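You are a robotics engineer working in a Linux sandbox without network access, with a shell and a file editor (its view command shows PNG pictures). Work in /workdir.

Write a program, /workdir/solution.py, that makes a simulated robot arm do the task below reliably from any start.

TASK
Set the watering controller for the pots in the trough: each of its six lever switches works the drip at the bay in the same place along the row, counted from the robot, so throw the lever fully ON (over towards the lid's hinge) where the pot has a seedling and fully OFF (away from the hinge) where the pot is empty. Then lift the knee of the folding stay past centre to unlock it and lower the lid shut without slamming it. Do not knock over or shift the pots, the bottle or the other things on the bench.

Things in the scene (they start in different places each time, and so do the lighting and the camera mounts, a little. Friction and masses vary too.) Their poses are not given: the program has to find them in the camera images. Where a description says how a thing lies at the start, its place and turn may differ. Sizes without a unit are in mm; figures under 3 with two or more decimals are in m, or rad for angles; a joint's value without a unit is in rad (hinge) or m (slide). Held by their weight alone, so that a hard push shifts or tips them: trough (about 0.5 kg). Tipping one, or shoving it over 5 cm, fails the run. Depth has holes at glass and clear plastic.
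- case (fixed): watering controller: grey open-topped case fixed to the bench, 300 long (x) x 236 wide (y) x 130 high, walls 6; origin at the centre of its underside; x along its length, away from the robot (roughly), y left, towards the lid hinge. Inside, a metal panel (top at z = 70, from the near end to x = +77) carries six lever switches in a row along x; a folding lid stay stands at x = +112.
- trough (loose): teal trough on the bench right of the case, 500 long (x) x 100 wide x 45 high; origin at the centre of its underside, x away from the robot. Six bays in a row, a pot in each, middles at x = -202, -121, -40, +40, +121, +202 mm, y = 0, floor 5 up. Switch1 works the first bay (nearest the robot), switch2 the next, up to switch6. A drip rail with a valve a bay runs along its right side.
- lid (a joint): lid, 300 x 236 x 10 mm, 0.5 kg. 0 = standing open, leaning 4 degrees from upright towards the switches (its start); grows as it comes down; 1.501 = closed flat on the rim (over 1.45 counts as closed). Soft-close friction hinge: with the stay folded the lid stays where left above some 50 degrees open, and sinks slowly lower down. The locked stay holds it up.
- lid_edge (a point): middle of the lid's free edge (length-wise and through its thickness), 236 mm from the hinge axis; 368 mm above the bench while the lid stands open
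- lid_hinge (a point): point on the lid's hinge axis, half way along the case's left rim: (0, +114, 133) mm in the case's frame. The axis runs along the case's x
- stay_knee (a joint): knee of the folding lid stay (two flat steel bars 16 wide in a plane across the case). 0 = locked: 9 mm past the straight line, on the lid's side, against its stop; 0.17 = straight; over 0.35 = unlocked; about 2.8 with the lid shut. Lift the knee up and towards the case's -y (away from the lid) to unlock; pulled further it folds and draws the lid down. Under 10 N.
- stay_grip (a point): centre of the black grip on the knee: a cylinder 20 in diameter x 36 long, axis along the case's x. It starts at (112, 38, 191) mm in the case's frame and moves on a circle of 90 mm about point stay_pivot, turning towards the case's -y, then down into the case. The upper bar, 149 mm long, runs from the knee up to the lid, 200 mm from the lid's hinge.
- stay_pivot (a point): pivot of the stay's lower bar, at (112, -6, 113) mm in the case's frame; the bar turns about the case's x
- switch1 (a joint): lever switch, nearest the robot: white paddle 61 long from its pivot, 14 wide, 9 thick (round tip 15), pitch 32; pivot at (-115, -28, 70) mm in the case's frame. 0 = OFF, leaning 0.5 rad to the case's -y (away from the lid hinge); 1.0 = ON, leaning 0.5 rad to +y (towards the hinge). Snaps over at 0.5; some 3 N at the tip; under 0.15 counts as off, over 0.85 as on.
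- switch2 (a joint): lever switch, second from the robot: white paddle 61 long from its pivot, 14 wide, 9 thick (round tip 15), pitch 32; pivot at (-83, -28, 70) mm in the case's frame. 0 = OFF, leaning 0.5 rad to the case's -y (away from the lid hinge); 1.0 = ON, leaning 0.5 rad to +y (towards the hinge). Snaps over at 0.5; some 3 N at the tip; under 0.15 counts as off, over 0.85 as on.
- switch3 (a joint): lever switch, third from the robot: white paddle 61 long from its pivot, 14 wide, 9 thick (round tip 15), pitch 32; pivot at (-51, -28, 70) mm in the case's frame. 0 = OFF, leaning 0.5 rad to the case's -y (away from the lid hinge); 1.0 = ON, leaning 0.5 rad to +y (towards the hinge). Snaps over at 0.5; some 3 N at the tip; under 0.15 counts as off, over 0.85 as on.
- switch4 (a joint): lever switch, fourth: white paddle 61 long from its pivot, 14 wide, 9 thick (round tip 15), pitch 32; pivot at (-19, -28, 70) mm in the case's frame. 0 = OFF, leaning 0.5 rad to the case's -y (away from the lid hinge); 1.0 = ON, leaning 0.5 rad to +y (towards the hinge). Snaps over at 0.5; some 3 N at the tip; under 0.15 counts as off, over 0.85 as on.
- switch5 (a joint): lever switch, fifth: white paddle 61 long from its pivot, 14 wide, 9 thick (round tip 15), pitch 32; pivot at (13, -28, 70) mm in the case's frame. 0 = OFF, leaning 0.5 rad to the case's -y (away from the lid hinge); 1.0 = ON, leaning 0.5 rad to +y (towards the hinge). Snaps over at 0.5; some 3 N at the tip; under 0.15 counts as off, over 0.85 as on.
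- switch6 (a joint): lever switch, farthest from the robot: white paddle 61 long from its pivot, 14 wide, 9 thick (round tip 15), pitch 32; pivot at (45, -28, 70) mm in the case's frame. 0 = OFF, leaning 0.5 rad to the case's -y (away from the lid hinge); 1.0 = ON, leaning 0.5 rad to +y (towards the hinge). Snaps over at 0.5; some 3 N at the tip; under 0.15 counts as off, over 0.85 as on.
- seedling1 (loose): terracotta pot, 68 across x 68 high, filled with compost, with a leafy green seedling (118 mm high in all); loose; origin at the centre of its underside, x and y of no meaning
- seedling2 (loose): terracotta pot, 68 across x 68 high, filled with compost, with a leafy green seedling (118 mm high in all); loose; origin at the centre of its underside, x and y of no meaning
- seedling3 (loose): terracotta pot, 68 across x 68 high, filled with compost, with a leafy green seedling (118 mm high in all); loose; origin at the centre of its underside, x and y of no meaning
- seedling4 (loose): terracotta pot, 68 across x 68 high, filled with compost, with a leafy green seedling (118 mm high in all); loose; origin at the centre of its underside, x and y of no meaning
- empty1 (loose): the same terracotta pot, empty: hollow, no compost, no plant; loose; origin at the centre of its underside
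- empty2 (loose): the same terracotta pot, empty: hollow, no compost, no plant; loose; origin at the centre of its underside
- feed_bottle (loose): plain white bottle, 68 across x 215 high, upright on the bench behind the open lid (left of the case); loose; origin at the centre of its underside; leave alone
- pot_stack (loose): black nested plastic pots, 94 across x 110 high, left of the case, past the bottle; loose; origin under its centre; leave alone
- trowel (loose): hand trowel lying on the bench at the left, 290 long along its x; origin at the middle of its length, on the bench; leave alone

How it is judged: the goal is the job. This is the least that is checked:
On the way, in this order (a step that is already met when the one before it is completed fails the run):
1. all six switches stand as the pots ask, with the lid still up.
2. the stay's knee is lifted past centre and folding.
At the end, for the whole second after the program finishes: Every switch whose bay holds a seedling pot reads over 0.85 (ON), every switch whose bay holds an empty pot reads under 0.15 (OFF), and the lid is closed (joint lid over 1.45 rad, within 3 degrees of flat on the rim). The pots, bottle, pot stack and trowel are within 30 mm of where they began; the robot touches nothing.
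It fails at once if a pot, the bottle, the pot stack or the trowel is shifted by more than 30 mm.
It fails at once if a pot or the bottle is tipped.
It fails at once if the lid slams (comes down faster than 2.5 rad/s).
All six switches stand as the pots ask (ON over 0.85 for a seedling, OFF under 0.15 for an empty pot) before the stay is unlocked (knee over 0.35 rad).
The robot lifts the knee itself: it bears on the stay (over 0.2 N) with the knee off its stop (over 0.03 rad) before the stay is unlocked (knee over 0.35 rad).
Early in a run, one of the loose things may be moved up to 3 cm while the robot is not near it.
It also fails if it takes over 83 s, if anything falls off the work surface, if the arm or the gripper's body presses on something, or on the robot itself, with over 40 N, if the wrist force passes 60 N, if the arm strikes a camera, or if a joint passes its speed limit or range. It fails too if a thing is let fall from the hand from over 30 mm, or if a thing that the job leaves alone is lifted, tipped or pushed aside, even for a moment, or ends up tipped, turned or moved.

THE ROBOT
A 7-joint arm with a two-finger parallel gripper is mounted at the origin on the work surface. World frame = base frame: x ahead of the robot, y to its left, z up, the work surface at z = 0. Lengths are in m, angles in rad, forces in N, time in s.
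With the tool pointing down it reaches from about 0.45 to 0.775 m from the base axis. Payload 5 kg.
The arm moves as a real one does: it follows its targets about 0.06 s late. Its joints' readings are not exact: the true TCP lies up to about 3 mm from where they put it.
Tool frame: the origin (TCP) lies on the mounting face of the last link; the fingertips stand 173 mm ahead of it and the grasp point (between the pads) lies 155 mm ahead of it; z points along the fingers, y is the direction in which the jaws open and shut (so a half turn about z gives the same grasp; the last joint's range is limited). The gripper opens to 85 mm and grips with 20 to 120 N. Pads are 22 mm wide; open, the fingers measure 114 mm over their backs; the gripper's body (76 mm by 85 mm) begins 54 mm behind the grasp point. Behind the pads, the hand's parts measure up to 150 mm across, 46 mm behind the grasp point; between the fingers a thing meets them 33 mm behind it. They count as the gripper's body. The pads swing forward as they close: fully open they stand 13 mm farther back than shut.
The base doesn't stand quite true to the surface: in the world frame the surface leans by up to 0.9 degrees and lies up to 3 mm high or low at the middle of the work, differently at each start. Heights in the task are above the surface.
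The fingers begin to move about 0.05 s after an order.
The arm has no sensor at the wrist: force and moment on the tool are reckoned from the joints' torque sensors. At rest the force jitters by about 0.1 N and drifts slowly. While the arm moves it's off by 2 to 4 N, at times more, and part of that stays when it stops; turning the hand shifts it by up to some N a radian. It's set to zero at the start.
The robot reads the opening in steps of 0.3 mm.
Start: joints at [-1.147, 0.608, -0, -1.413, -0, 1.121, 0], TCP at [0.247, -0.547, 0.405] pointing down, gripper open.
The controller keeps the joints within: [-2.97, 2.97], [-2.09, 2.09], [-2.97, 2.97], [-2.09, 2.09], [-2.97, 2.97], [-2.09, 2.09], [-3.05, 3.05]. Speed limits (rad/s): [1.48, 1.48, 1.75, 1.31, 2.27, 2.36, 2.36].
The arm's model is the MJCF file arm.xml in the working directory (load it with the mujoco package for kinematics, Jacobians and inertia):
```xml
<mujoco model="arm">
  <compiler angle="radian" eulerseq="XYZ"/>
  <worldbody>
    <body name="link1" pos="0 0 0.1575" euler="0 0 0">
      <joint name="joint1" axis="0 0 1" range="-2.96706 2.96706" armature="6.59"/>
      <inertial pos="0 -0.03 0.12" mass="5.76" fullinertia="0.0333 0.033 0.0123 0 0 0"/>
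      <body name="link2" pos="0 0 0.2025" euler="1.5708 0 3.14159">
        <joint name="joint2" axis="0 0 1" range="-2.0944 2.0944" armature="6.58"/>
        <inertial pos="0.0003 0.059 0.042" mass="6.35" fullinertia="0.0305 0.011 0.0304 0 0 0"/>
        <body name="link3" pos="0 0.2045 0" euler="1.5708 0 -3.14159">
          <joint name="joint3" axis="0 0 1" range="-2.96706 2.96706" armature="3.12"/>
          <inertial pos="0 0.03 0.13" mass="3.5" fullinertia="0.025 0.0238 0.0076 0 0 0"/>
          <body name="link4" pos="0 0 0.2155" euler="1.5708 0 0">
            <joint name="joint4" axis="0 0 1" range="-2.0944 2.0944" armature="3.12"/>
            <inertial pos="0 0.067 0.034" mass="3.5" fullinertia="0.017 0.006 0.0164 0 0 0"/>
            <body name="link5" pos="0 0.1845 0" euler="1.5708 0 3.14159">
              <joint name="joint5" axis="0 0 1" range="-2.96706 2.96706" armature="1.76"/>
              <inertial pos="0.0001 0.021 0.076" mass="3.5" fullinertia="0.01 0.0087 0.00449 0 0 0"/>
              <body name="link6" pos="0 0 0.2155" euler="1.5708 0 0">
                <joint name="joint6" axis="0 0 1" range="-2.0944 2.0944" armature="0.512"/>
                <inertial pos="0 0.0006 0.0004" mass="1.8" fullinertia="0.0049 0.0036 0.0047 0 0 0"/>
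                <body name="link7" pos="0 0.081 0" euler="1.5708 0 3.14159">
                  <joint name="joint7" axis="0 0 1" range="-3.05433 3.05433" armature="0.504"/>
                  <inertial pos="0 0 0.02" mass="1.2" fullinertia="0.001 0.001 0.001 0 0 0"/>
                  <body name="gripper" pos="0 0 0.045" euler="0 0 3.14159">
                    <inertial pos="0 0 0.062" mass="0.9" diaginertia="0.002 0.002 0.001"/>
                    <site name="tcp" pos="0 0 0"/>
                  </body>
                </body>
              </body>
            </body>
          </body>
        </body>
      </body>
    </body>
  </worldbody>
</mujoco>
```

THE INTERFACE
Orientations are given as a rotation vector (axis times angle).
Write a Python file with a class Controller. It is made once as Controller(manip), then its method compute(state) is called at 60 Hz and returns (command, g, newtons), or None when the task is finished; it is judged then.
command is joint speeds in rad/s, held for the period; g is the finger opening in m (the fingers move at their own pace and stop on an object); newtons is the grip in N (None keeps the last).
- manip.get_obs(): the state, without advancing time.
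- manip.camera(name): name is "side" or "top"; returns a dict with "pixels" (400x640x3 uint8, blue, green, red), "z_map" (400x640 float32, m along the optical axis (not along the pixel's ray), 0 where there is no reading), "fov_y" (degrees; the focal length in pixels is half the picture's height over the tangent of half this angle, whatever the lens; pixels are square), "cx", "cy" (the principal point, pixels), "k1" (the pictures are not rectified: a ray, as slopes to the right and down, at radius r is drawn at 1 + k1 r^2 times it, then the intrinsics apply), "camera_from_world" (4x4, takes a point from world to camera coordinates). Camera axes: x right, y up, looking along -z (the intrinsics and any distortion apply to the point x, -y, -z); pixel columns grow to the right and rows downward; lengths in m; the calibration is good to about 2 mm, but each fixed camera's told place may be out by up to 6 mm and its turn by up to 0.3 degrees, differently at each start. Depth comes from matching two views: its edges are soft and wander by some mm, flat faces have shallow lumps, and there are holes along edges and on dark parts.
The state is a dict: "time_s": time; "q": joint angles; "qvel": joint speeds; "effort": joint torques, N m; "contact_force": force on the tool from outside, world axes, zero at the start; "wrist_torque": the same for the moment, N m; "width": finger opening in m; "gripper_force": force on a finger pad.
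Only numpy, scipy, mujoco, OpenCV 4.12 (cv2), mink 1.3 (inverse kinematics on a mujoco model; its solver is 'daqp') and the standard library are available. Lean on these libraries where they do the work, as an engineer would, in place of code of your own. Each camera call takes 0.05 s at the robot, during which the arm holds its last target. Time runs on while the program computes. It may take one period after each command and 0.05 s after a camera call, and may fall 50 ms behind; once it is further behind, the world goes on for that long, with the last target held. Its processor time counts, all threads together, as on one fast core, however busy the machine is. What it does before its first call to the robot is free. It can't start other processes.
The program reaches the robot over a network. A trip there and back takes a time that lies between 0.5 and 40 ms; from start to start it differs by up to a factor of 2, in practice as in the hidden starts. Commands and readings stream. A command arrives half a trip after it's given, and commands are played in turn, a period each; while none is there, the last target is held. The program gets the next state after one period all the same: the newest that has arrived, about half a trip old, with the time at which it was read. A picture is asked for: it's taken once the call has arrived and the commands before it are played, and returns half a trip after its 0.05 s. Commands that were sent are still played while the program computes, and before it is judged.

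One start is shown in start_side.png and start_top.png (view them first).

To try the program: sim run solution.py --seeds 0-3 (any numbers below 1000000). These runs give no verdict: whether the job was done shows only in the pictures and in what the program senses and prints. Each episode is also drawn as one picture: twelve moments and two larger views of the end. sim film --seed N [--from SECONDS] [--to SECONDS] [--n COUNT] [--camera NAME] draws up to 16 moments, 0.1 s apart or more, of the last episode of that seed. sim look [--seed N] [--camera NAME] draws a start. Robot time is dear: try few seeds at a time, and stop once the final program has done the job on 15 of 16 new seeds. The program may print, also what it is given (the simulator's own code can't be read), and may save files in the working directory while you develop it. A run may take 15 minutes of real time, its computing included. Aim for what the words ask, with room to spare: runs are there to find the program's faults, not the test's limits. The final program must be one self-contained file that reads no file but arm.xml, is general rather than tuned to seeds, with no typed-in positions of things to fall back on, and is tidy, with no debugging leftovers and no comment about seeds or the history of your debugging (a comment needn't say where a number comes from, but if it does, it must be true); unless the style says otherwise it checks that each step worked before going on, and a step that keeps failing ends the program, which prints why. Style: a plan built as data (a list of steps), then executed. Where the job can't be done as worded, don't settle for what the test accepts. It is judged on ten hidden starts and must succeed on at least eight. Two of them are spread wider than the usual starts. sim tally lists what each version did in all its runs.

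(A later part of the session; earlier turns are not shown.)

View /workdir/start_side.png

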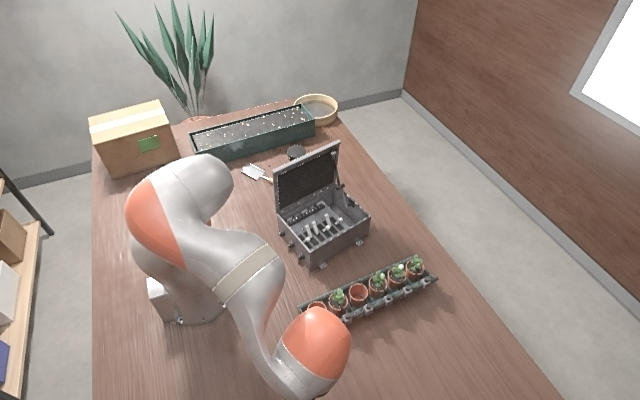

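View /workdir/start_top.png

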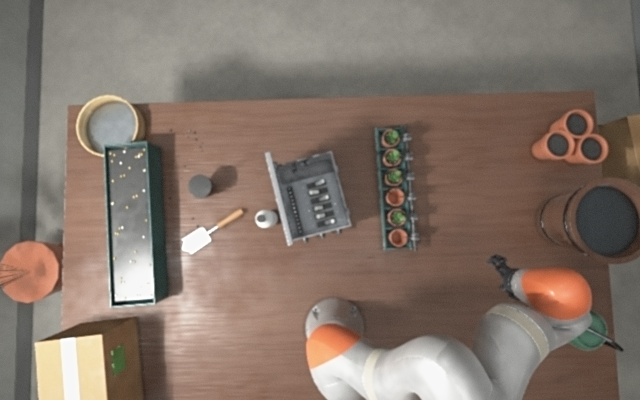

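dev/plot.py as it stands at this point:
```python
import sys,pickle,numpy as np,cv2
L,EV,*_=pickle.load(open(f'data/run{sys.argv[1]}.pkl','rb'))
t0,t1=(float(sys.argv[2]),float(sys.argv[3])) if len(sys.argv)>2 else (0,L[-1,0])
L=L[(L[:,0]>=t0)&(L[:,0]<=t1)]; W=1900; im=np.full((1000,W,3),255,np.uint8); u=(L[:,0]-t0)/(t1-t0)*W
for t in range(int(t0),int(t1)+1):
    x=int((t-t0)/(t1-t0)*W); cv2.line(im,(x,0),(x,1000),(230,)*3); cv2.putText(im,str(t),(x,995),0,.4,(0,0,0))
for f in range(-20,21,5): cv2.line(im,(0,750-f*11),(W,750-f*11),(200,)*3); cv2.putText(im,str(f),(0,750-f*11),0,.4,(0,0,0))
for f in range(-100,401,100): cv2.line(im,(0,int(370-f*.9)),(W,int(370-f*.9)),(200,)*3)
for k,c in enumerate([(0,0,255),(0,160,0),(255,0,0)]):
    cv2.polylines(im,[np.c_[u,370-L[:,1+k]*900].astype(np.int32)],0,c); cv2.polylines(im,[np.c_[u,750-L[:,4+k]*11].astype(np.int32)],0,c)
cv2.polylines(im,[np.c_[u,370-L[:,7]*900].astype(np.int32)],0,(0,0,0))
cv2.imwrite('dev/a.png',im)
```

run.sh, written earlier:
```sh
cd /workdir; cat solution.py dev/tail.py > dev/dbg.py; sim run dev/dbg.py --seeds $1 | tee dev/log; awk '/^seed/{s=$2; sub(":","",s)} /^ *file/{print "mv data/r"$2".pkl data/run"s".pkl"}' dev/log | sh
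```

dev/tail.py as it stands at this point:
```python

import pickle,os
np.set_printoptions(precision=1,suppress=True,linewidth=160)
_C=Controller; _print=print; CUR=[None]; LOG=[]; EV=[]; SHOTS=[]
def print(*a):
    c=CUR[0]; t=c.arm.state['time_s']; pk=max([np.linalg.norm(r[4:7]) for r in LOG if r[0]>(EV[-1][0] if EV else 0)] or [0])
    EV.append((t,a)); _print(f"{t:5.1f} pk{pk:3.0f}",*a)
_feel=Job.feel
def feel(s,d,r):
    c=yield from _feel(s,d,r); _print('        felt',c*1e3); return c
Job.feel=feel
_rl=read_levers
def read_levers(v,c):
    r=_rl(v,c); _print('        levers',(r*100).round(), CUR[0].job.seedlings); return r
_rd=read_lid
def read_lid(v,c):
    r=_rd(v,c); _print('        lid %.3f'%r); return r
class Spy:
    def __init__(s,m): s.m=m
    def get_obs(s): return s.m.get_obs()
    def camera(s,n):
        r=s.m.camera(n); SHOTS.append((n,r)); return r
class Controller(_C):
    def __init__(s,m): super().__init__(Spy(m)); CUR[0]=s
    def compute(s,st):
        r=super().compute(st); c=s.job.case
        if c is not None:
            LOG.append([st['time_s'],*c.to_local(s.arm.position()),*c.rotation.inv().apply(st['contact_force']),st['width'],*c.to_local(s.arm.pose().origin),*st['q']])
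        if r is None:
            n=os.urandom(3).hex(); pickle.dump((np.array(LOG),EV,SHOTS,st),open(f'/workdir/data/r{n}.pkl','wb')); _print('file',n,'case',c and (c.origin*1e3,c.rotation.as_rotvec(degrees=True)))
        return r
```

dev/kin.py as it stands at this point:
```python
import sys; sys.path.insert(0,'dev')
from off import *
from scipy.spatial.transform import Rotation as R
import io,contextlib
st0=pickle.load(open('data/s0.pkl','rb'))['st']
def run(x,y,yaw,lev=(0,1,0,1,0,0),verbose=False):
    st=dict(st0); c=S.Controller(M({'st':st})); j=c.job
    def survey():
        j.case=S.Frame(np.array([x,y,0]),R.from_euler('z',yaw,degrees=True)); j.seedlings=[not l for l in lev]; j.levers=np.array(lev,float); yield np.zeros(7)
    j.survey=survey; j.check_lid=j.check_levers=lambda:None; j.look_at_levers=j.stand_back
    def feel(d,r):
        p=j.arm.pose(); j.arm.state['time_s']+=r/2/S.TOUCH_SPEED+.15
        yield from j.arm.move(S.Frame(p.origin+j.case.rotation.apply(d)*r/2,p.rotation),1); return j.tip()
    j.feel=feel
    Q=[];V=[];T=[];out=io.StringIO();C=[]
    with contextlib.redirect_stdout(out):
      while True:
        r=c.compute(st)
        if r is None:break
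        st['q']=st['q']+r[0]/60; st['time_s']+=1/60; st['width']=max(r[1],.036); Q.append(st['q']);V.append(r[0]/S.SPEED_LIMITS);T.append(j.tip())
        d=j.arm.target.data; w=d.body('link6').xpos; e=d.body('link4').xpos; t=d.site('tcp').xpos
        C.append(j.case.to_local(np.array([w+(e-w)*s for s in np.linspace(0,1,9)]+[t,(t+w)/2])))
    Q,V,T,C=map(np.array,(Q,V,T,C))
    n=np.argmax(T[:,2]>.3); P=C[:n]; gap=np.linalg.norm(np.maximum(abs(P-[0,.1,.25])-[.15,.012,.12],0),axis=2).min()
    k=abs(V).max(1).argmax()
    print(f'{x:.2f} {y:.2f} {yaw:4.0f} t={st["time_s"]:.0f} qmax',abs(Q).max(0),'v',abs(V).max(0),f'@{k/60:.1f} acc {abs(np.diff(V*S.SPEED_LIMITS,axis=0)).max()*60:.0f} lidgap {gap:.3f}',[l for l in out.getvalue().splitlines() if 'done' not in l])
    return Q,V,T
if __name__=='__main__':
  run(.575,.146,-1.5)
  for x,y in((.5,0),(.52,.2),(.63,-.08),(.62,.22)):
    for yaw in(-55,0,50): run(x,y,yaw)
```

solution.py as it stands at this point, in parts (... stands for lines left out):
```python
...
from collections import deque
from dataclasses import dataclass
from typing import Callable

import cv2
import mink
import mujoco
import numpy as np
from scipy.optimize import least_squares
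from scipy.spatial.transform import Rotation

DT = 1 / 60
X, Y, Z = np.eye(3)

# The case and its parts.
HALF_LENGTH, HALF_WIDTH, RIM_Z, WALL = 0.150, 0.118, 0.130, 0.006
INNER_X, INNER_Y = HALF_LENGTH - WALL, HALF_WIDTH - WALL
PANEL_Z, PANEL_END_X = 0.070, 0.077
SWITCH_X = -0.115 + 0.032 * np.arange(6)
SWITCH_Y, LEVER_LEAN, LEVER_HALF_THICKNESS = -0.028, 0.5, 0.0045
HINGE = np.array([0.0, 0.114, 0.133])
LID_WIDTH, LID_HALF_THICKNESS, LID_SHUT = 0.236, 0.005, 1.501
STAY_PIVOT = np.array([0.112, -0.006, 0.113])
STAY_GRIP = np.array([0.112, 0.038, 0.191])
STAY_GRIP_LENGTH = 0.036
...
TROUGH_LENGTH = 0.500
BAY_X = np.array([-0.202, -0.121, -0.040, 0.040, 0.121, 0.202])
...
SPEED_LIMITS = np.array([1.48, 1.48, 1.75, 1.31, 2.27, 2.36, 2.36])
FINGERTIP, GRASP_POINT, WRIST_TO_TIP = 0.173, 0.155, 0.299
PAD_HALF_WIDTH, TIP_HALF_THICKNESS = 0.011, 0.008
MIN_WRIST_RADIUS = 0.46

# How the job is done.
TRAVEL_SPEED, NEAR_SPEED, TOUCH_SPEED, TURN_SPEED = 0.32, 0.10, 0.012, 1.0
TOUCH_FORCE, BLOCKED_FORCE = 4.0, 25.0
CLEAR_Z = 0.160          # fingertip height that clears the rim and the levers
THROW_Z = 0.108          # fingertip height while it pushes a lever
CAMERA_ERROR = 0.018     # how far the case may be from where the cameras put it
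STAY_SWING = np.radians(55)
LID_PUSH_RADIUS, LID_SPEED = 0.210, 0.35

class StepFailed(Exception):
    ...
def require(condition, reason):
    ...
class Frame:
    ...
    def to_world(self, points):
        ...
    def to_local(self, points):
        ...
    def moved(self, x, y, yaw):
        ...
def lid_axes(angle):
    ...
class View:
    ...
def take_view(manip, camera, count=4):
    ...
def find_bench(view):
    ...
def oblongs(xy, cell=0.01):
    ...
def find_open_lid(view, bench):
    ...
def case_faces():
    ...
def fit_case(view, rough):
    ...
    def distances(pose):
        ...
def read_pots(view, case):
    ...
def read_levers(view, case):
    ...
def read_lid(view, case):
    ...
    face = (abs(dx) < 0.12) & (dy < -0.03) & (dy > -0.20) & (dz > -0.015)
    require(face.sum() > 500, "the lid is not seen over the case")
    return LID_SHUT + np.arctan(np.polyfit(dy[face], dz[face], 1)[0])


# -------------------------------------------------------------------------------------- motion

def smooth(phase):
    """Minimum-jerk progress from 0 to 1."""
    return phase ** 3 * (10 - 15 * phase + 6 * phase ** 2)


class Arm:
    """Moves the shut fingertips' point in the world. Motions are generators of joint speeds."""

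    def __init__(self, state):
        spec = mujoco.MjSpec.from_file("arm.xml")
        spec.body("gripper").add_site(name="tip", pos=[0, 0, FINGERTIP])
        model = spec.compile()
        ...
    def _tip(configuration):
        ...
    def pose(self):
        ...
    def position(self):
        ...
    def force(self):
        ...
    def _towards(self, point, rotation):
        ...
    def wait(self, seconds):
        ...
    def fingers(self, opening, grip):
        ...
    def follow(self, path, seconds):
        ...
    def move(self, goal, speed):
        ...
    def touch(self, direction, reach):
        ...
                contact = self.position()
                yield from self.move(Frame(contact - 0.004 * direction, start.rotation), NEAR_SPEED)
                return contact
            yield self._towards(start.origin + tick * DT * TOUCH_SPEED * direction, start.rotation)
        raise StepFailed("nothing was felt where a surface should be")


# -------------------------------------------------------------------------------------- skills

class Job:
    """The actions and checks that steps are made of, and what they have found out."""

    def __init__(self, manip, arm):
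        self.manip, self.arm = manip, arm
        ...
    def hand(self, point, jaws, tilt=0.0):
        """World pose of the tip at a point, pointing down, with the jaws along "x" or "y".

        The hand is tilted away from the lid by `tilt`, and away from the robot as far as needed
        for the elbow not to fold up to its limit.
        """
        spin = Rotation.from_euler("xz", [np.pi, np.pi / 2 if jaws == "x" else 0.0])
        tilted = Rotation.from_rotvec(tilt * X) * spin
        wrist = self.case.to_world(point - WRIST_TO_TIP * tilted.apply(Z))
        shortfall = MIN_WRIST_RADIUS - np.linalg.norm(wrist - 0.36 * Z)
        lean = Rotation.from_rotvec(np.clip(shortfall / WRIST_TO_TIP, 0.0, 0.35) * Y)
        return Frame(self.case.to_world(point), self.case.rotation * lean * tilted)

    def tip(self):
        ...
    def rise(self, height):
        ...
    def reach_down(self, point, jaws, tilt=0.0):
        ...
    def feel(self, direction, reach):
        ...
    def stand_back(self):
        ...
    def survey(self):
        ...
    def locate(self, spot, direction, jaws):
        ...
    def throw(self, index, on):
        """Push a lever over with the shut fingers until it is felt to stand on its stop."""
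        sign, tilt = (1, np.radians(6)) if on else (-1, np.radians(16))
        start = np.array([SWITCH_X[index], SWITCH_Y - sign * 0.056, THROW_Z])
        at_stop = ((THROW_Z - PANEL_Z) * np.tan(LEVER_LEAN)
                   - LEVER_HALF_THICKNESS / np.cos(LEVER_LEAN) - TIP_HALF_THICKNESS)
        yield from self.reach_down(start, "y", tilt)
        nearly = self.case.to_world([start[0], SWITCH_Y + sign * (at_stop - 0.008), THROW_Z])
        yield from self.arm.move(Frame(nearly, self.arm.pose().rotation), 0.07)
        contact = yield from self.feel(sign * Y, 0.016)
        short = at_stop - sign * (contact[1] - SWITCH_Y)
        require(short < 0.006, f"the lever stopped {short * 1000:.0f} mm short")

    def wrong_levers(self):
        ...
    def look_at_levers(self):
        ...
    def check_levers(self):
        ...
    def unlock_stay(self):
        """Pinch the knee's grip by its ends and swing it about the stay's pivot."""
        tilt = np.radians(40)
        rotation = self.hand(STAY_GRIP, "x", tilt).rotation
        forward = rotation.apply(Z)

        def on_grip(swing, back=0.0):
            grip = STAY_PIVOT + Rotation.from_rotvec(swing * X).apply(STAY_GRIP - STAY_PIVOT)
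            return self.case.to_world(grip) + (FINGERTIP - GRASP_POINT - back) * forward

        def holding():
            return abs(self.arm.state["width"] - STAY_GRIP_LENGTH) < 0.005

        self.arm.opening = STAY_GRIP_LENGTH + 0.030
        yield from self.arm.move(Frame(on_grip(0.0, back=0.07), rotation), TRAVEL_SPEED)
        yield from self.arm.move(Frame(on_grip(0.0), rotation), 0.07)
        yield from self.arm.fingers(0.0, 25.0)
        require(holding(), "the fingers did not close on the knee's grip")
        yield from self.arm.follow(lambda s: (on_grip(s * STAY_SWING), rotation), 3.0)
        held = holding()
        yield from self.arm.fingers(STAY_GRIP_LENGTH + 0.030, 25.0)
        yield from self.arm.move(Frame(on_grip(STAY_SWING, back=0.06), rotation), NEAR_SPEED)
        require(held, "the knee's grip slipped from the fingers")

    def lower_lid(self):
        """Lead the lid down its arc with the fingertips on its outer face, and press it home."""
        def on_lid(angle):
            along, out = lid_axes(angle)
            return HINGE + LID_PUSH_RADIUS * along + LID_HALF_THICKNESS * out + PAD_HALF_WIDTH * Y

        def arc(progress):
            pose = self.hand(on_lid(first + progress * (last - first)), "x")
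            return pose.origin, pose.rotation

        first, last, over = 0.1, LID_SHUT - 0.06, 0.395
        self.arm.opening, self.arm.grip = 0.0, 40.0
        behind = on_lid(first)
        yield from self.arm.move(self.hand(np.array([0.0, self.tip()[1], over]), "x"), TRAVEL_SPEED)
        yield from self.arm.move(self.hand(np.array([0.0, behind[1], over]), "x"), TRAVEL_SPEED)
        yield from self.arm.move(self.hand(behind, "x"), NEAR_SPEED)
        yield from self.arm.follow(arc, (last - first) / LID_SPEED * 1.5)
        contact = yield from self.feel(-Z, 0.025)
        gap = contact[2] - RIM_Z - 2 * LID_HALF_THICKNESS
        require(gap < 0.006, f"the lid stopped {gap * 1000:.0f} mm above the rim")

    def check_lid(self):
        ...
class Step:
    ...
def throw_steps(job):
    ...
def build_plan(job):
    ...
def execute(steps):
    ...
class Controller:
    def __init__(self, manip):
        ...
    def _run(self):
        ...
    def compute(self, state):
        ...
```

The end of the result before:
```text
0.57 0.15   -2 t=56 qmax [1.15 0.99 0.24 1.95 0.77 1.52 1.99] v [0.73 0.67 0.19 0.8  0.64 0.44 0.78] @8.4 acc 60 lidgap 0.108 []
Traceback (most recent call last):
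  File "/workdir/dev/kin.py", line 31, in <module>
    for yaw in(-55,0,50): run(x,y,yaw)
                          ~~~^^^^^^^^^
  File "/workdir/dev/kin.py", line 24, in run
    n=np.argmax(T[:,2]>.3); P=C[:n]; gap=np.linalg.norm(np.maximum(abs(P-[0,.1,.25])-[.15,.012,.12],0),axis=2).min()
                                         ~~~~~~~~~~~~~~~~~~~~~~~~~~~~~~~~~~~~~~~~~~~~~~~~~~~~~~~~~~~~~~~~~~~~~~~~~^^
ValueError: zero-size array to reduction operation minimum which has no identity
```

```bash
cd /workdir; python - <<'E'
s=open('solution.py').read()
a=s.index('class Arm:'); b=s.index('# -------------------------------------------------------------------------------------- skills')
s=s[:a]+'''class Arm:
    """Moves the shut fingertips' point in the world. Motions are generators of joint speeds."""

    def __init__(self, state):
        spec = mujoco.MjSpec.from_file("arm.xml")
        spec.body("gripper").add_site(name="tip", pos=[0, 0, FINGERTIP])
        model = spec.compile()
        self.state = state
        self.target = np.array(state["q"])
        self.opening, self.grip = state["width"], 40.0
        self.model = mink.Configuration(model)
        self.tip_task = mink.FrameTask("tip", "site", position_cost=1.0, orientation_cost=0.3)
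        self.elbow_task = mink.PostureTask(model, cost=[0, 0, 0.01, 0, 0, 0, 0])
        self.elbow_task.set_target(np.zeros(model.nq))
        self.limits = [mink.ConfigurationLimit(model, min_distance_from_limits=0.04)]
        self.home = self.pose()

    def _tip(self, joints):
        self.model.update(joints)
        pose = self.model.get_transform_frame_to_world("tip", "site")
        return Frame(pose.translation().copy(), Rotation.from_matrix(pose.rotation().as_matrix()))

    def pose(self):
        """Where the tip has been ordered to be."""
        return self._tip(self.target)

    def position(self):
        """Where the joints' readings put the tip."""
        return self._tip(np.array(self.state["q"])).origin

    def force(self):
        return np.array(self.state["contact_force"])

    def _solve(self, path, count):
        """Joint angles as a spline over the progress, 0 to 1, of path(progress) -> Frame."""
        knots, joints = np.linspace(0, 1, count), [self.target]
        self.model.update(self.target)
        for progress in knots[1:]:
            goal = path(progress)
            self.tip_task.set_target(mink.SE3.from_rotation_and_translation(
                mink.SO3.from_matrix(goal.rotation.as_matrix()), goal.origin))
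            for _ in range(3):
                change = mink.solve_ik(self.model, [self.tip_task, self.elbow_task], 1.0, "daqp",
                                       damping=1e-6, limits=self.limits)
                self.model.integrate_inplace(change, 1.0)
            error = self.tip_task.compute_error(self.model)
            require(np.linalg.norm(error[:3]) < 0.002 and np.linalg.norm(error[3:]) < 0.05,
                    "the path leaves the arm's reach")
            joints.append(self.model.q)
        return CubicSpline(knots, joints)

    def _line(self, goal):
        """The straight path to a pose: (joint spline, length, angle turned)."""
        start = self.pose()
        shift = goal.origin - start.origin
        turn = (goal.rotation * start.rotation.inv()).as_rotvec()
        length, angle = np.linalg.norm(shift), np.linalg.norm(turn)
        spline = self._solve(
            lambda s: Frame(start.origin + s * shift, Rotation.from_rotvec(s * turn) * start.rotation),
            3 + int(max(length / 0.04, angle / 0.2)))
        return spline, length, angle

    def _send(self, joints):
        speeds = (joints - self.target) / DT
        self.target = joints
        return speeds

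    def _play(self, spline, seconds, ramp=0.5):
        """Run along a spline, slower if the joints need it; back off from anything in the way."""
        course = spline(progress_samples(seconds, ramp))
        load = np.max(abs(np.diff(course, axis=0)) / DT / (0.75 * SPEED_LIMITS))
        if load > 1:
            course = spline(progress_samples(seconds * load, ramp))
        free = self.force()
        for tick in range(1, len(course)):
            if np.linalg.norm(self.force() - free) > BLOCKED_FORCE:
                for joints in course[max(tick - 25, 0):tick][::-1]:
                    yield self._send(joints)
                raise StepFailed("the hand met something in its way")
            yield self._send(course[tick])

    def wait(self, seconds):
        for _ in range(round(seconds / DT)):
            yield np.zeros(7)

    def fingers(self, opening, grip):
        """Order an opening and wait until the fingers stand still."""
        self.opening, self.grip = opening, grip
        widths = deque(maxlen=15)
        for _ in range(round(2.0 / DT)):
            widths.append(self.state["width"])
            if len(widths) == widths.maxlen and np.ptp(widths) < 0.0005:
                break
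            yield np.zeros(7)

    def follow(self, path, seconds):
        """Track path(progress) -> Frame at an even pace."""
        yield from self._play(self._solve(path, 15), seconds, ramp=0.15)

    def move(self, goal, speed, ramp=0.5):
        """Go straight to a pose at the given mean speed."""
        spline, length, angle = self._line(goal)
        seconds = max(length / speed, angle / TURN_SPEED, 2 * np.sqrt(length), 0.1)
        yield from self._play(spline, seconds, ramp)

    def touch(self, direction, reach):
        """Creep along a direction until something resists; ease off and return where it was.

        The force reading shifts when the arm sets off, so a touch is a quick rise over the
        recent readings, or a large one over the first.
        """
        yield from self.wait(0.15)
        start, free = self.pose(), -self.force() @ direction
        spline, _, _ = self._line(Frame(start.origin + reach * direction, start.rotation))
        ticks, recent = round(reach / TOUCH_SPEED / DT), deque(maxlen=24)
        for tick in range(1, ticks + 1):
            resistance = -self.force() @ direction - free
            if tick * DT > 0.25:
                recent.append(resistance)
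            rise = resistance - min(recent, default=resistance)
            if rise > TOUCH_FORCE or resistance > 2.5 * TOUCH_FORCE:
                contact = self.position()
                eased = Frame(self.pose().origin - 0.005 * direction, start.rotation)
                yield from self.move(eased, NEAR_SPEED)
                return contact
            yield self._send(spline(tick / ticks))
        raise StepFailed("nothing was felt where a surface should be")


'''+s[b:]
a=s.index('def smooth'); b=s.index('class Arm:')
s=s[:a]+'''def progress_samples(seconds, ramp):
    """Progress from 0 to 1 at each period; speeding up and slowing down each take a share `ramp`."""
    ticks = int(np.ceil(seconds / DT))
    phase = (np.arange(ticks) + 0.5) / ticks
    pace = np.sin(np.pi / 2 * np.minimum(np.minimum(phase, 1 - phase) / ramp, 1))
    return np.concatenate([[0.0], np.cumsum(pace) / pace.sum()])


'''+s[b:]
s=s.replace("from scipy.optimize","from scipy.interpolate import CubicSpline\nfrom scipy.optimize")
s=s.replace("lambda s: (on_grip(s * STAY_SWING), rotation)","lambda s: Frame(on_grip(s * STAY_SWING), rotation)")
s=s.replace('''            pose = self.hand(on_lid(first + progress * (last - first)), "x")
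            return pose.origin, pose.rotation
''','''            return self.hand(on_lid(first + progress * (last - first)), "x")
''')
s=s.replace("(last - first) / LID_SPEED * 1.5","(last - first) / LID_SPEED")
s=s.replace("self.arm.pose().rotation), 0.07)\n        contact","self.arm.pose().rotation), 0.02, ramp=0.1)\n        contact")
s=s.replace("BLOCKED_FORCE = 4.0, 25.0","BLOCKED_FORCE = 4.0, 20.0")
open('solution.py','w').write(s)
t=open('dev/tail.py').read()
t=t.replace("        if r is None:\n            n=os.urandom(3).hex(); pickle","        if r is None or (np.linalg.norm(st['contact_force'])>35 and not hasattr(s,'n')):\n            n=s.n=getattr(s,'n',os.urandom(3).hex()); pickle")
open('dev/tail.py','w').write(t)
k=open('dev/kin.py').read().replace("d=j.arm.target.data","j.arm.pose(); d=j.arm.model.data").replace("n=np.argmax(T[:,2]>.3)","n=np.argmax(T[:,2]>.3) or len(T)").replace("n=np.argmax(T[:,2]>.3) or len(T); P","n=np.argmax(T[:,2]>.3) or len(T); P").replace("    Q,V,T,C=map","    if not len(C): return\n    Q,V,T,C=map")
open('dev/kin.py','w').write(k)
E
python dev/kin.py
cat > dev/exp.py <<'E'

_bp=build_plan
def build_plan(job):
    p=_bp(job)
    def prof():
        for dz in (.004,.010,.018,.026,.034):
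            yield from job.reach_down(np.array([.095,-.085,RIM_Z-dz]),'y')
            c=yield from job.feel(-Y,.03); print('depth',dz,'half',(c[1]+INNER_Y)*1e3)
    return p[:3]+[Step('prof',prof,tries=1)]+[Step(s.name,s.action,s.args,tries=1) for s in p[3:5]]
E
sed -i 's#dev/tail.py >#dev/tail.py $2 >#' dev/run.sh; sh dev/run.sh 7 dev/exp.py; python dev/plot.py 7
```

View /workdir/dev/a.png

```text
0.57 0.15   -2 t=67 qmax [1.15 0.99 0.   1.95 0.78 1.52 1.99] v [0.67 0.57 0.   0.75 0.56 0.19 0.68] @8.3 acc 6 lidgap 0.108 []
0.50 0.00  -55 t=12 qmax [1.15 0.64 0.   1.86 0.   1.12 0.92] v [0.58 0.19 0.   0.43 0.   0.15 0.68] @4.8 acc 3 lidgap 0.168 ["throw switch 1 ON: the path leaves the arm's reach; trying again", "Stopped. throw switch 1 ON: the path leaves the arm's reach"]
0.50 0.00    0 t=66 qmax [1.15 0.87 0.   2.   0.73 1.44 2.21] v [0.65 0.69 0.   0.73 0.49 0.22 0.69] @8.2 acc 5 lidgap 0.108 []
seed 7: ran (18.07 s, 0.21 s of it while the program computed)
  peaks (forces smoothed over 0.04 s; joint_speed as a share of its limit): {'wrist_N': 2.15, 'joint_speed': 0.55}
  printed:
            levers [-4. 92. 44.  3. 98.  2.] [True, False, True, False, True, True]
      0.1 pk  0 survey the bench: done
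            felt [100. -90. 116.]
      4.8 pk  7 feel the right wall: done
      8.9 pk  5 feel the rim: nothing was felt where a surface should be; trying again
     12.8 pk  6 feel the rim: nothing was felt where a surface should be; trying again
     16.8 pk  5 Stopped. feel the rim: nothing was felt where a surface should be
    file f9b611 case (array([575.2, 156.6,   3.1]), array([ 0.7, -0.4, -1.5]))
seed 7 drawn, picture: /workdir/pics/film_10_7.png
1 run
Traceback (most recent call last):
  File "/workdir/dev/kin.py", line 32, in <module>
    for yaw in(-55,0,50): run(x,y,yaw)
                          ~~~^^^^^^^^^
  File "/workdir/dev/kin.py", line 27, in run
    print(f'{x:.2f} {y:.2f} {yaw:4.0f} t={st["time_s"]:.0f} qmax',abs(Q).max(0),'v',abs(V).max(0),f'@{k/60:.1f} acc {abs(np.diff(V*S.SPEED_LIMITS,axis=0)).max()*60:.0f} lidgap {gap:.3f}',[l for l in out.getvalue().splitlines() if 'done' not in l])
                                                                                                                     ~~~~~~~~~~~~~~~~~~~~~~~~~~~~~~~~~~~~~~~~~^^
ValueError: zero-size array to reduction operation maximum which has no identity
```

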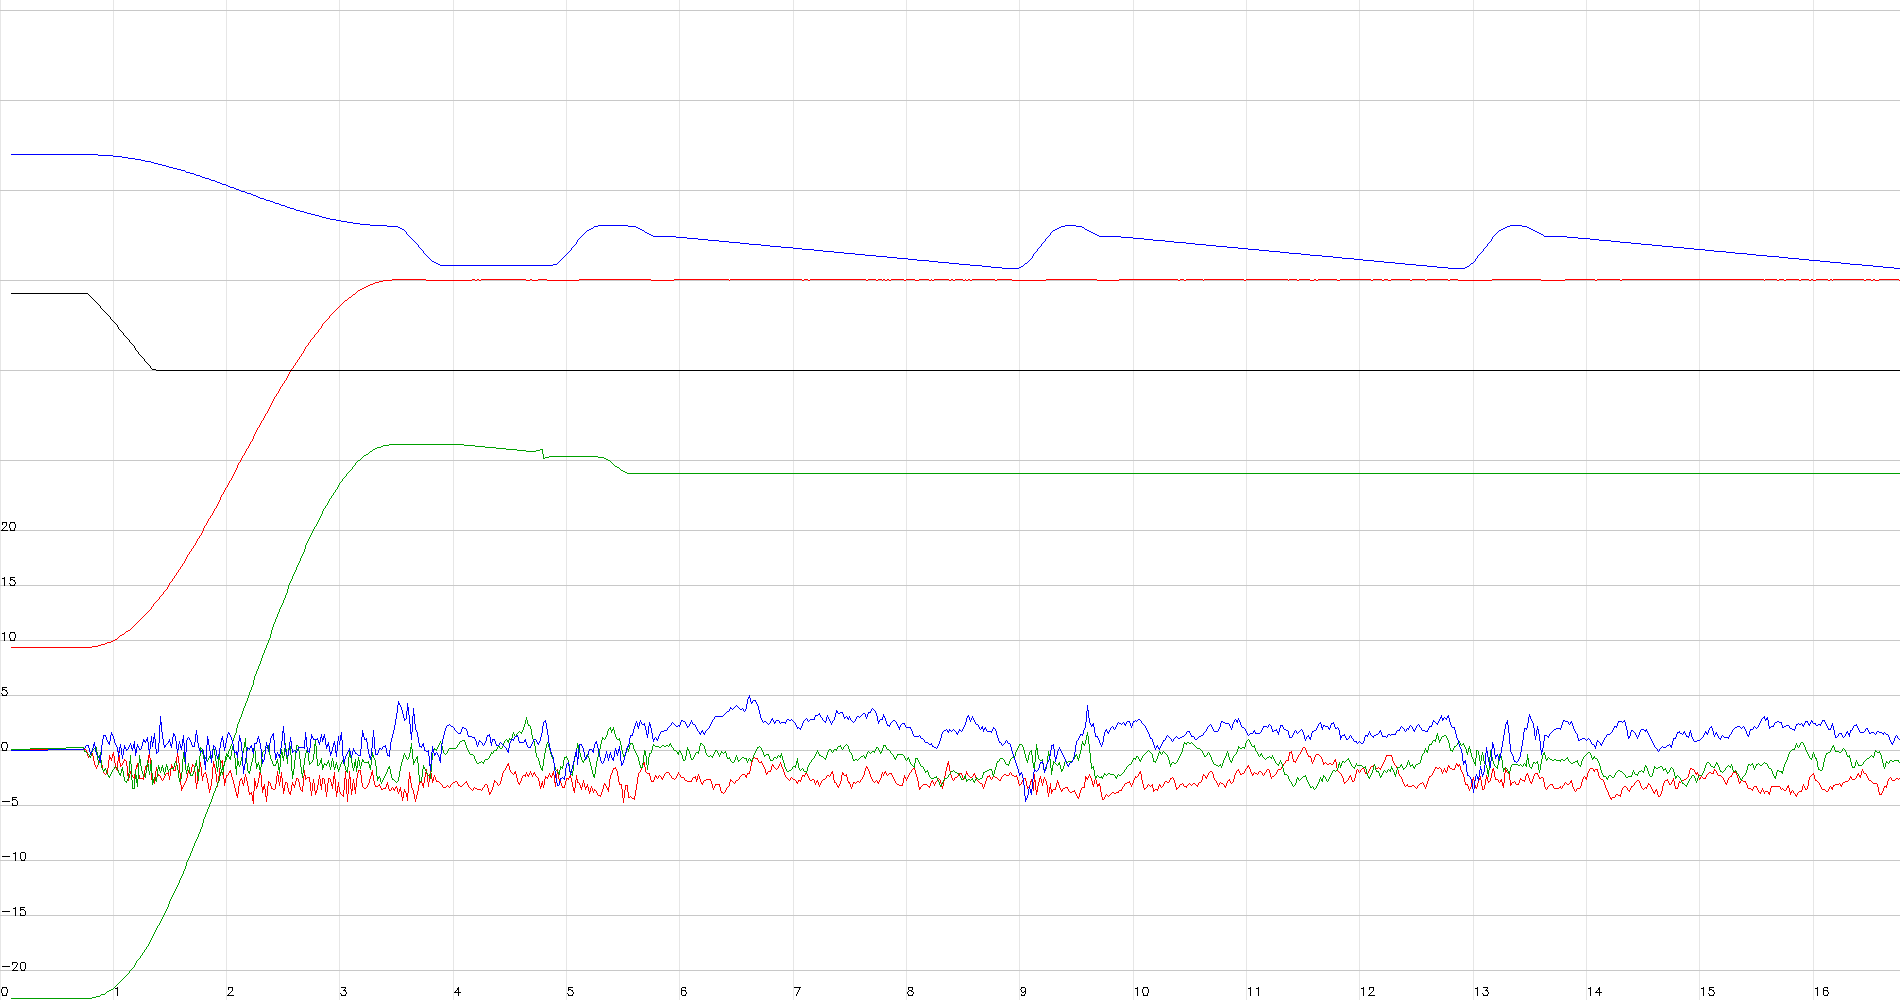

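```bash
cd /workdir; python - <<'E'
s=open('solution.py').read()
a=s.index('    def touch('); b=s.index('# -------------------------------------------------------------------------------------- skills')
s=s[:a]+'''    def touch(self, direction, reach):
        """Creep along a direction until something resists; ease off and return where it was.

        The force reading wanders while the arm moves, so a touch has to last at a standstill.
        """
        yield from self.wait(0.1)
        start, free = self.pose(), self.force()
        spline, _, _ = self._line(Frame(start.origin + reach * direction, start.rotation))
        for progress in np.linspace(0, 1, round(reach / TOUCH_SPEED / DT)):
            if (free - self.force()) @ direction > TOUCH_FORCE:
                contact = self.position()
                yield from self.wait(0.12)
                if (free - self.force()) @ direction > TOUCH_FORCE + 2:
                    eased = Frame(self.pose().origin - 0.005 * direction, start.rotation)
                    yield from self.move(eased, NEAR_SPEED)
                    return contact
            yield self._send(spline(progress))
        raise StepFailed("nothing was felt where a surface should be")


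'''+s[b:]
s=s.replace("BLOCKED_FORCE = 4.0, 20.0","BLOCKED_FORCE = 7.0, 20.0")
s=s.replace('''        spin = Rotation.from_euler("xz", [np.pi, np.pi / 2 if jaws == "x" else 0.0])
''','''        bearing = np.arctan2(self.case.origin[1], self.case.origin[0])
        turned_right = self.case.rotation.as_rotvec()[2] < bearing - 0.35
        quarter = np.pi / 2 if turned_right else -np.pi / 2   # keeps the last joint in its range
        spin = Rotation.from_euler("xz", [np.pi, quarter if jaws == "x" else 0.0])
''')
open('solution.py','w').write(s)
E
sed -i 's/if not len(C): return/if len(C)<5: print(x,y,yaw,out.getvalue()); return/' dev/kin.py; python dev/kin.py;  sh dev/run.sh 7 dev/exp.py; python dev/plot.py 7
```

View /workdir/dev/a.png

```text
0.57 0.15   -2 t=65 qmax [1.15 0.99 0.   1.95 0.78 1.52 1.99] v [0.71 0.57 0.   0.75 0.56 0.19 0.64] @8.0 acc 6 lidgap 0.108 []
0.50 0.00  -55 t=12 qmax [1.15 0.64 0.   1.86 0.   1.12 0.92] v [0.58 0.19 0.   0.43 0.   0.15 0.68] @4.8 acc 3 lidgap 0.168 ["throw switch 1 ON: the path leaves the arm's reach; trying again", "Stopped. throw switch 1 ON: the path leaves the arm's reach"]
0.50 0.00    0 t=63 qmax [1.15 0.87 0.   2.   0.73 1.44 1.76] v [0.68 0.69 0.   0.73 0.49 0.22 0.64] @7.3 acc 5 lidgap 0.108 []
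0.50 0.00   50 t=64 qmax [1.15 1.16 0.   1.88 0.42 1.97 1.21] v [0.68 0.68 0.   0.75 0.22 0.3  0.64] @44.5 acc 5 lidgap 0.108 []
0.52 0.20  -55 t=47 qmax [1.15 0.64 0.   2.05 0.23 1.12 1.42] v [0.75 0.26 0.   0.53 0.17 0.33 0.66] @35.7 acc 6 lidgap 0.108 ["unlock the stay: the path leaves the arm's reach; trying again", "unlock the stay: the path leaves the arm's reach; trying again", "Stopped. unlock the stay: the path leaves the arm's reach"]
0.52 0.20    0 t=66 qmax [1.15 0.88 0.   1.99 0.83 1.48 2.03] v [0.72 0.56 0.   0.75 0.59 0.27 0.68] @8.3 acc 6 lidgap 0.108 []
0.52 0.20   50 t=67 qmax [1.15 1.29 0.   1.92 0.56 1.96 1.23] v [0.74 0.58 0.   0.76 0.25 0.24 0.64] @46.3 acc 6 lidgap 0.108 []
0.63 -0.08  -55 t=63 qmax [1.15 0.92 0.   1.91 0.96 1.7  1.81] v [0.6  0.4  0.   0.75 0.71 0.51 0.76] @43.6 acc 7 lidgap 0.108 []
0.63 -0.08    0 t=64 qmax [1.15 1.32 0.   1.73 0.66 1.7  1.35] v [0.57 0.37 0.   0.75 0.28 0.19 0.64] @7.6 acc 8 lidgap 0.108 ["unlock the stay: the path leaves the arm's reach; trying again", "unlock the stay: the path leaves the arm's reach; trying again", "Stopped. unlock the stay: the path leaves the arm's reach"]
0.63 -0.08   50 t=47 qmax [1.15 1.22 0.   1.58 0.14 1.47 1.25] v [0.59 0.37 0.   0.76 0.12 0.23 0.64] @30.4 acc 8 lidgap 0.096 ["unlock the stay: the path leaves the arm's reach; trying again", "unlock the stay: the path leaves the arm's reach; trying again", "Stopped. unlock the stay: the path leaves the arm's reach"]
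0.62 0.22  -55 t=59 qmax [1.15 1.17 0.   2.   1.27 2.01 1.74] v [0.7  0.35 0.   0.75 0.71 0.48 0.76] @45.5 acc 29 lidgap 0.108 ["lower the lid: the path leaves the arm's reach; trying again", "lower the lid: the path leaves the arm's reach; trying again", "Stopped. lower the lid: the path leaves the arm's reach"]
0.62 0.22    0 t=67 qmax [1.15 1.15 0.   1.83 0.76 1.66 2.04] v [0.7  0.52 0.   0.75 0.56 0.22 0.64] @8.3 acc 7 lidgap 0.108 []
0.62 0.22   50 t=13 qmax [1.15 1.4  0.   1.76 0.   1.64 1.01] v [0.59 0.37 0.   0.77 0.   0.22 0.64] @7.8 acc 11 lidgap 0.061 ["throw switch 1 ON: the path leaves the arm's reach; trying again", "Stopped. throw switch 1 ON: the path leaves the arm's reach"]
seed 7: ran (32.13 s, 0.19 s of it while the program computed)
  peaks (forces smoothed over 0.04 s; joint_speed as a share of its limit): {'wrist_N': 23.6, 'joint_speed': 0.75}
  printed:
            levers [-4. 92. 44.  3. 98.  2.] [True, False, True, False, True, True]
      0.1 pk  0 survey the bench: done
            felt [ 100.  -104.9  116. ]
      5.7 pk  9 feel the right wall: done
            felt [ 100.  -115.   130.5]
      8.6 pk 19 feel the rim: done
            felt [134. -80. 116.]
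     12.9 pk 16 feel the far wall: done
            felt [  95.  -105.5  126. ]
     16.3 pk  9 depth 0.004 half 6.472367215729621
            felt [ 95.  -99.3 120. ]
     19.0 pk 11 depth 0.01 half 12.709422358714113
            felt [ 95.  -98.4 112. ]
     21.8 pk 12 depth 0.018 half 13.588789720847066
            felt [ 95.  -98.1 104. ]
     24.5 pk 11 depth 0.026 half 13.917352659871957
            felt [ 95.  -97.9  96. ]
     27.5 pk 11 depth 0.034 half 14.133810044838047
     27.5 pk  0 prof: done
     30.8 pk 28 Stopped. throw switch 1 ON: the hand met something in its way
    file f6a5f5 case (array([575.8, 141.7,   3.5]), array([ 0.7, -0.4, -1.5]))
seed 7 drawn, picture: /workdir/pics/film_11_7.png
1 run
```

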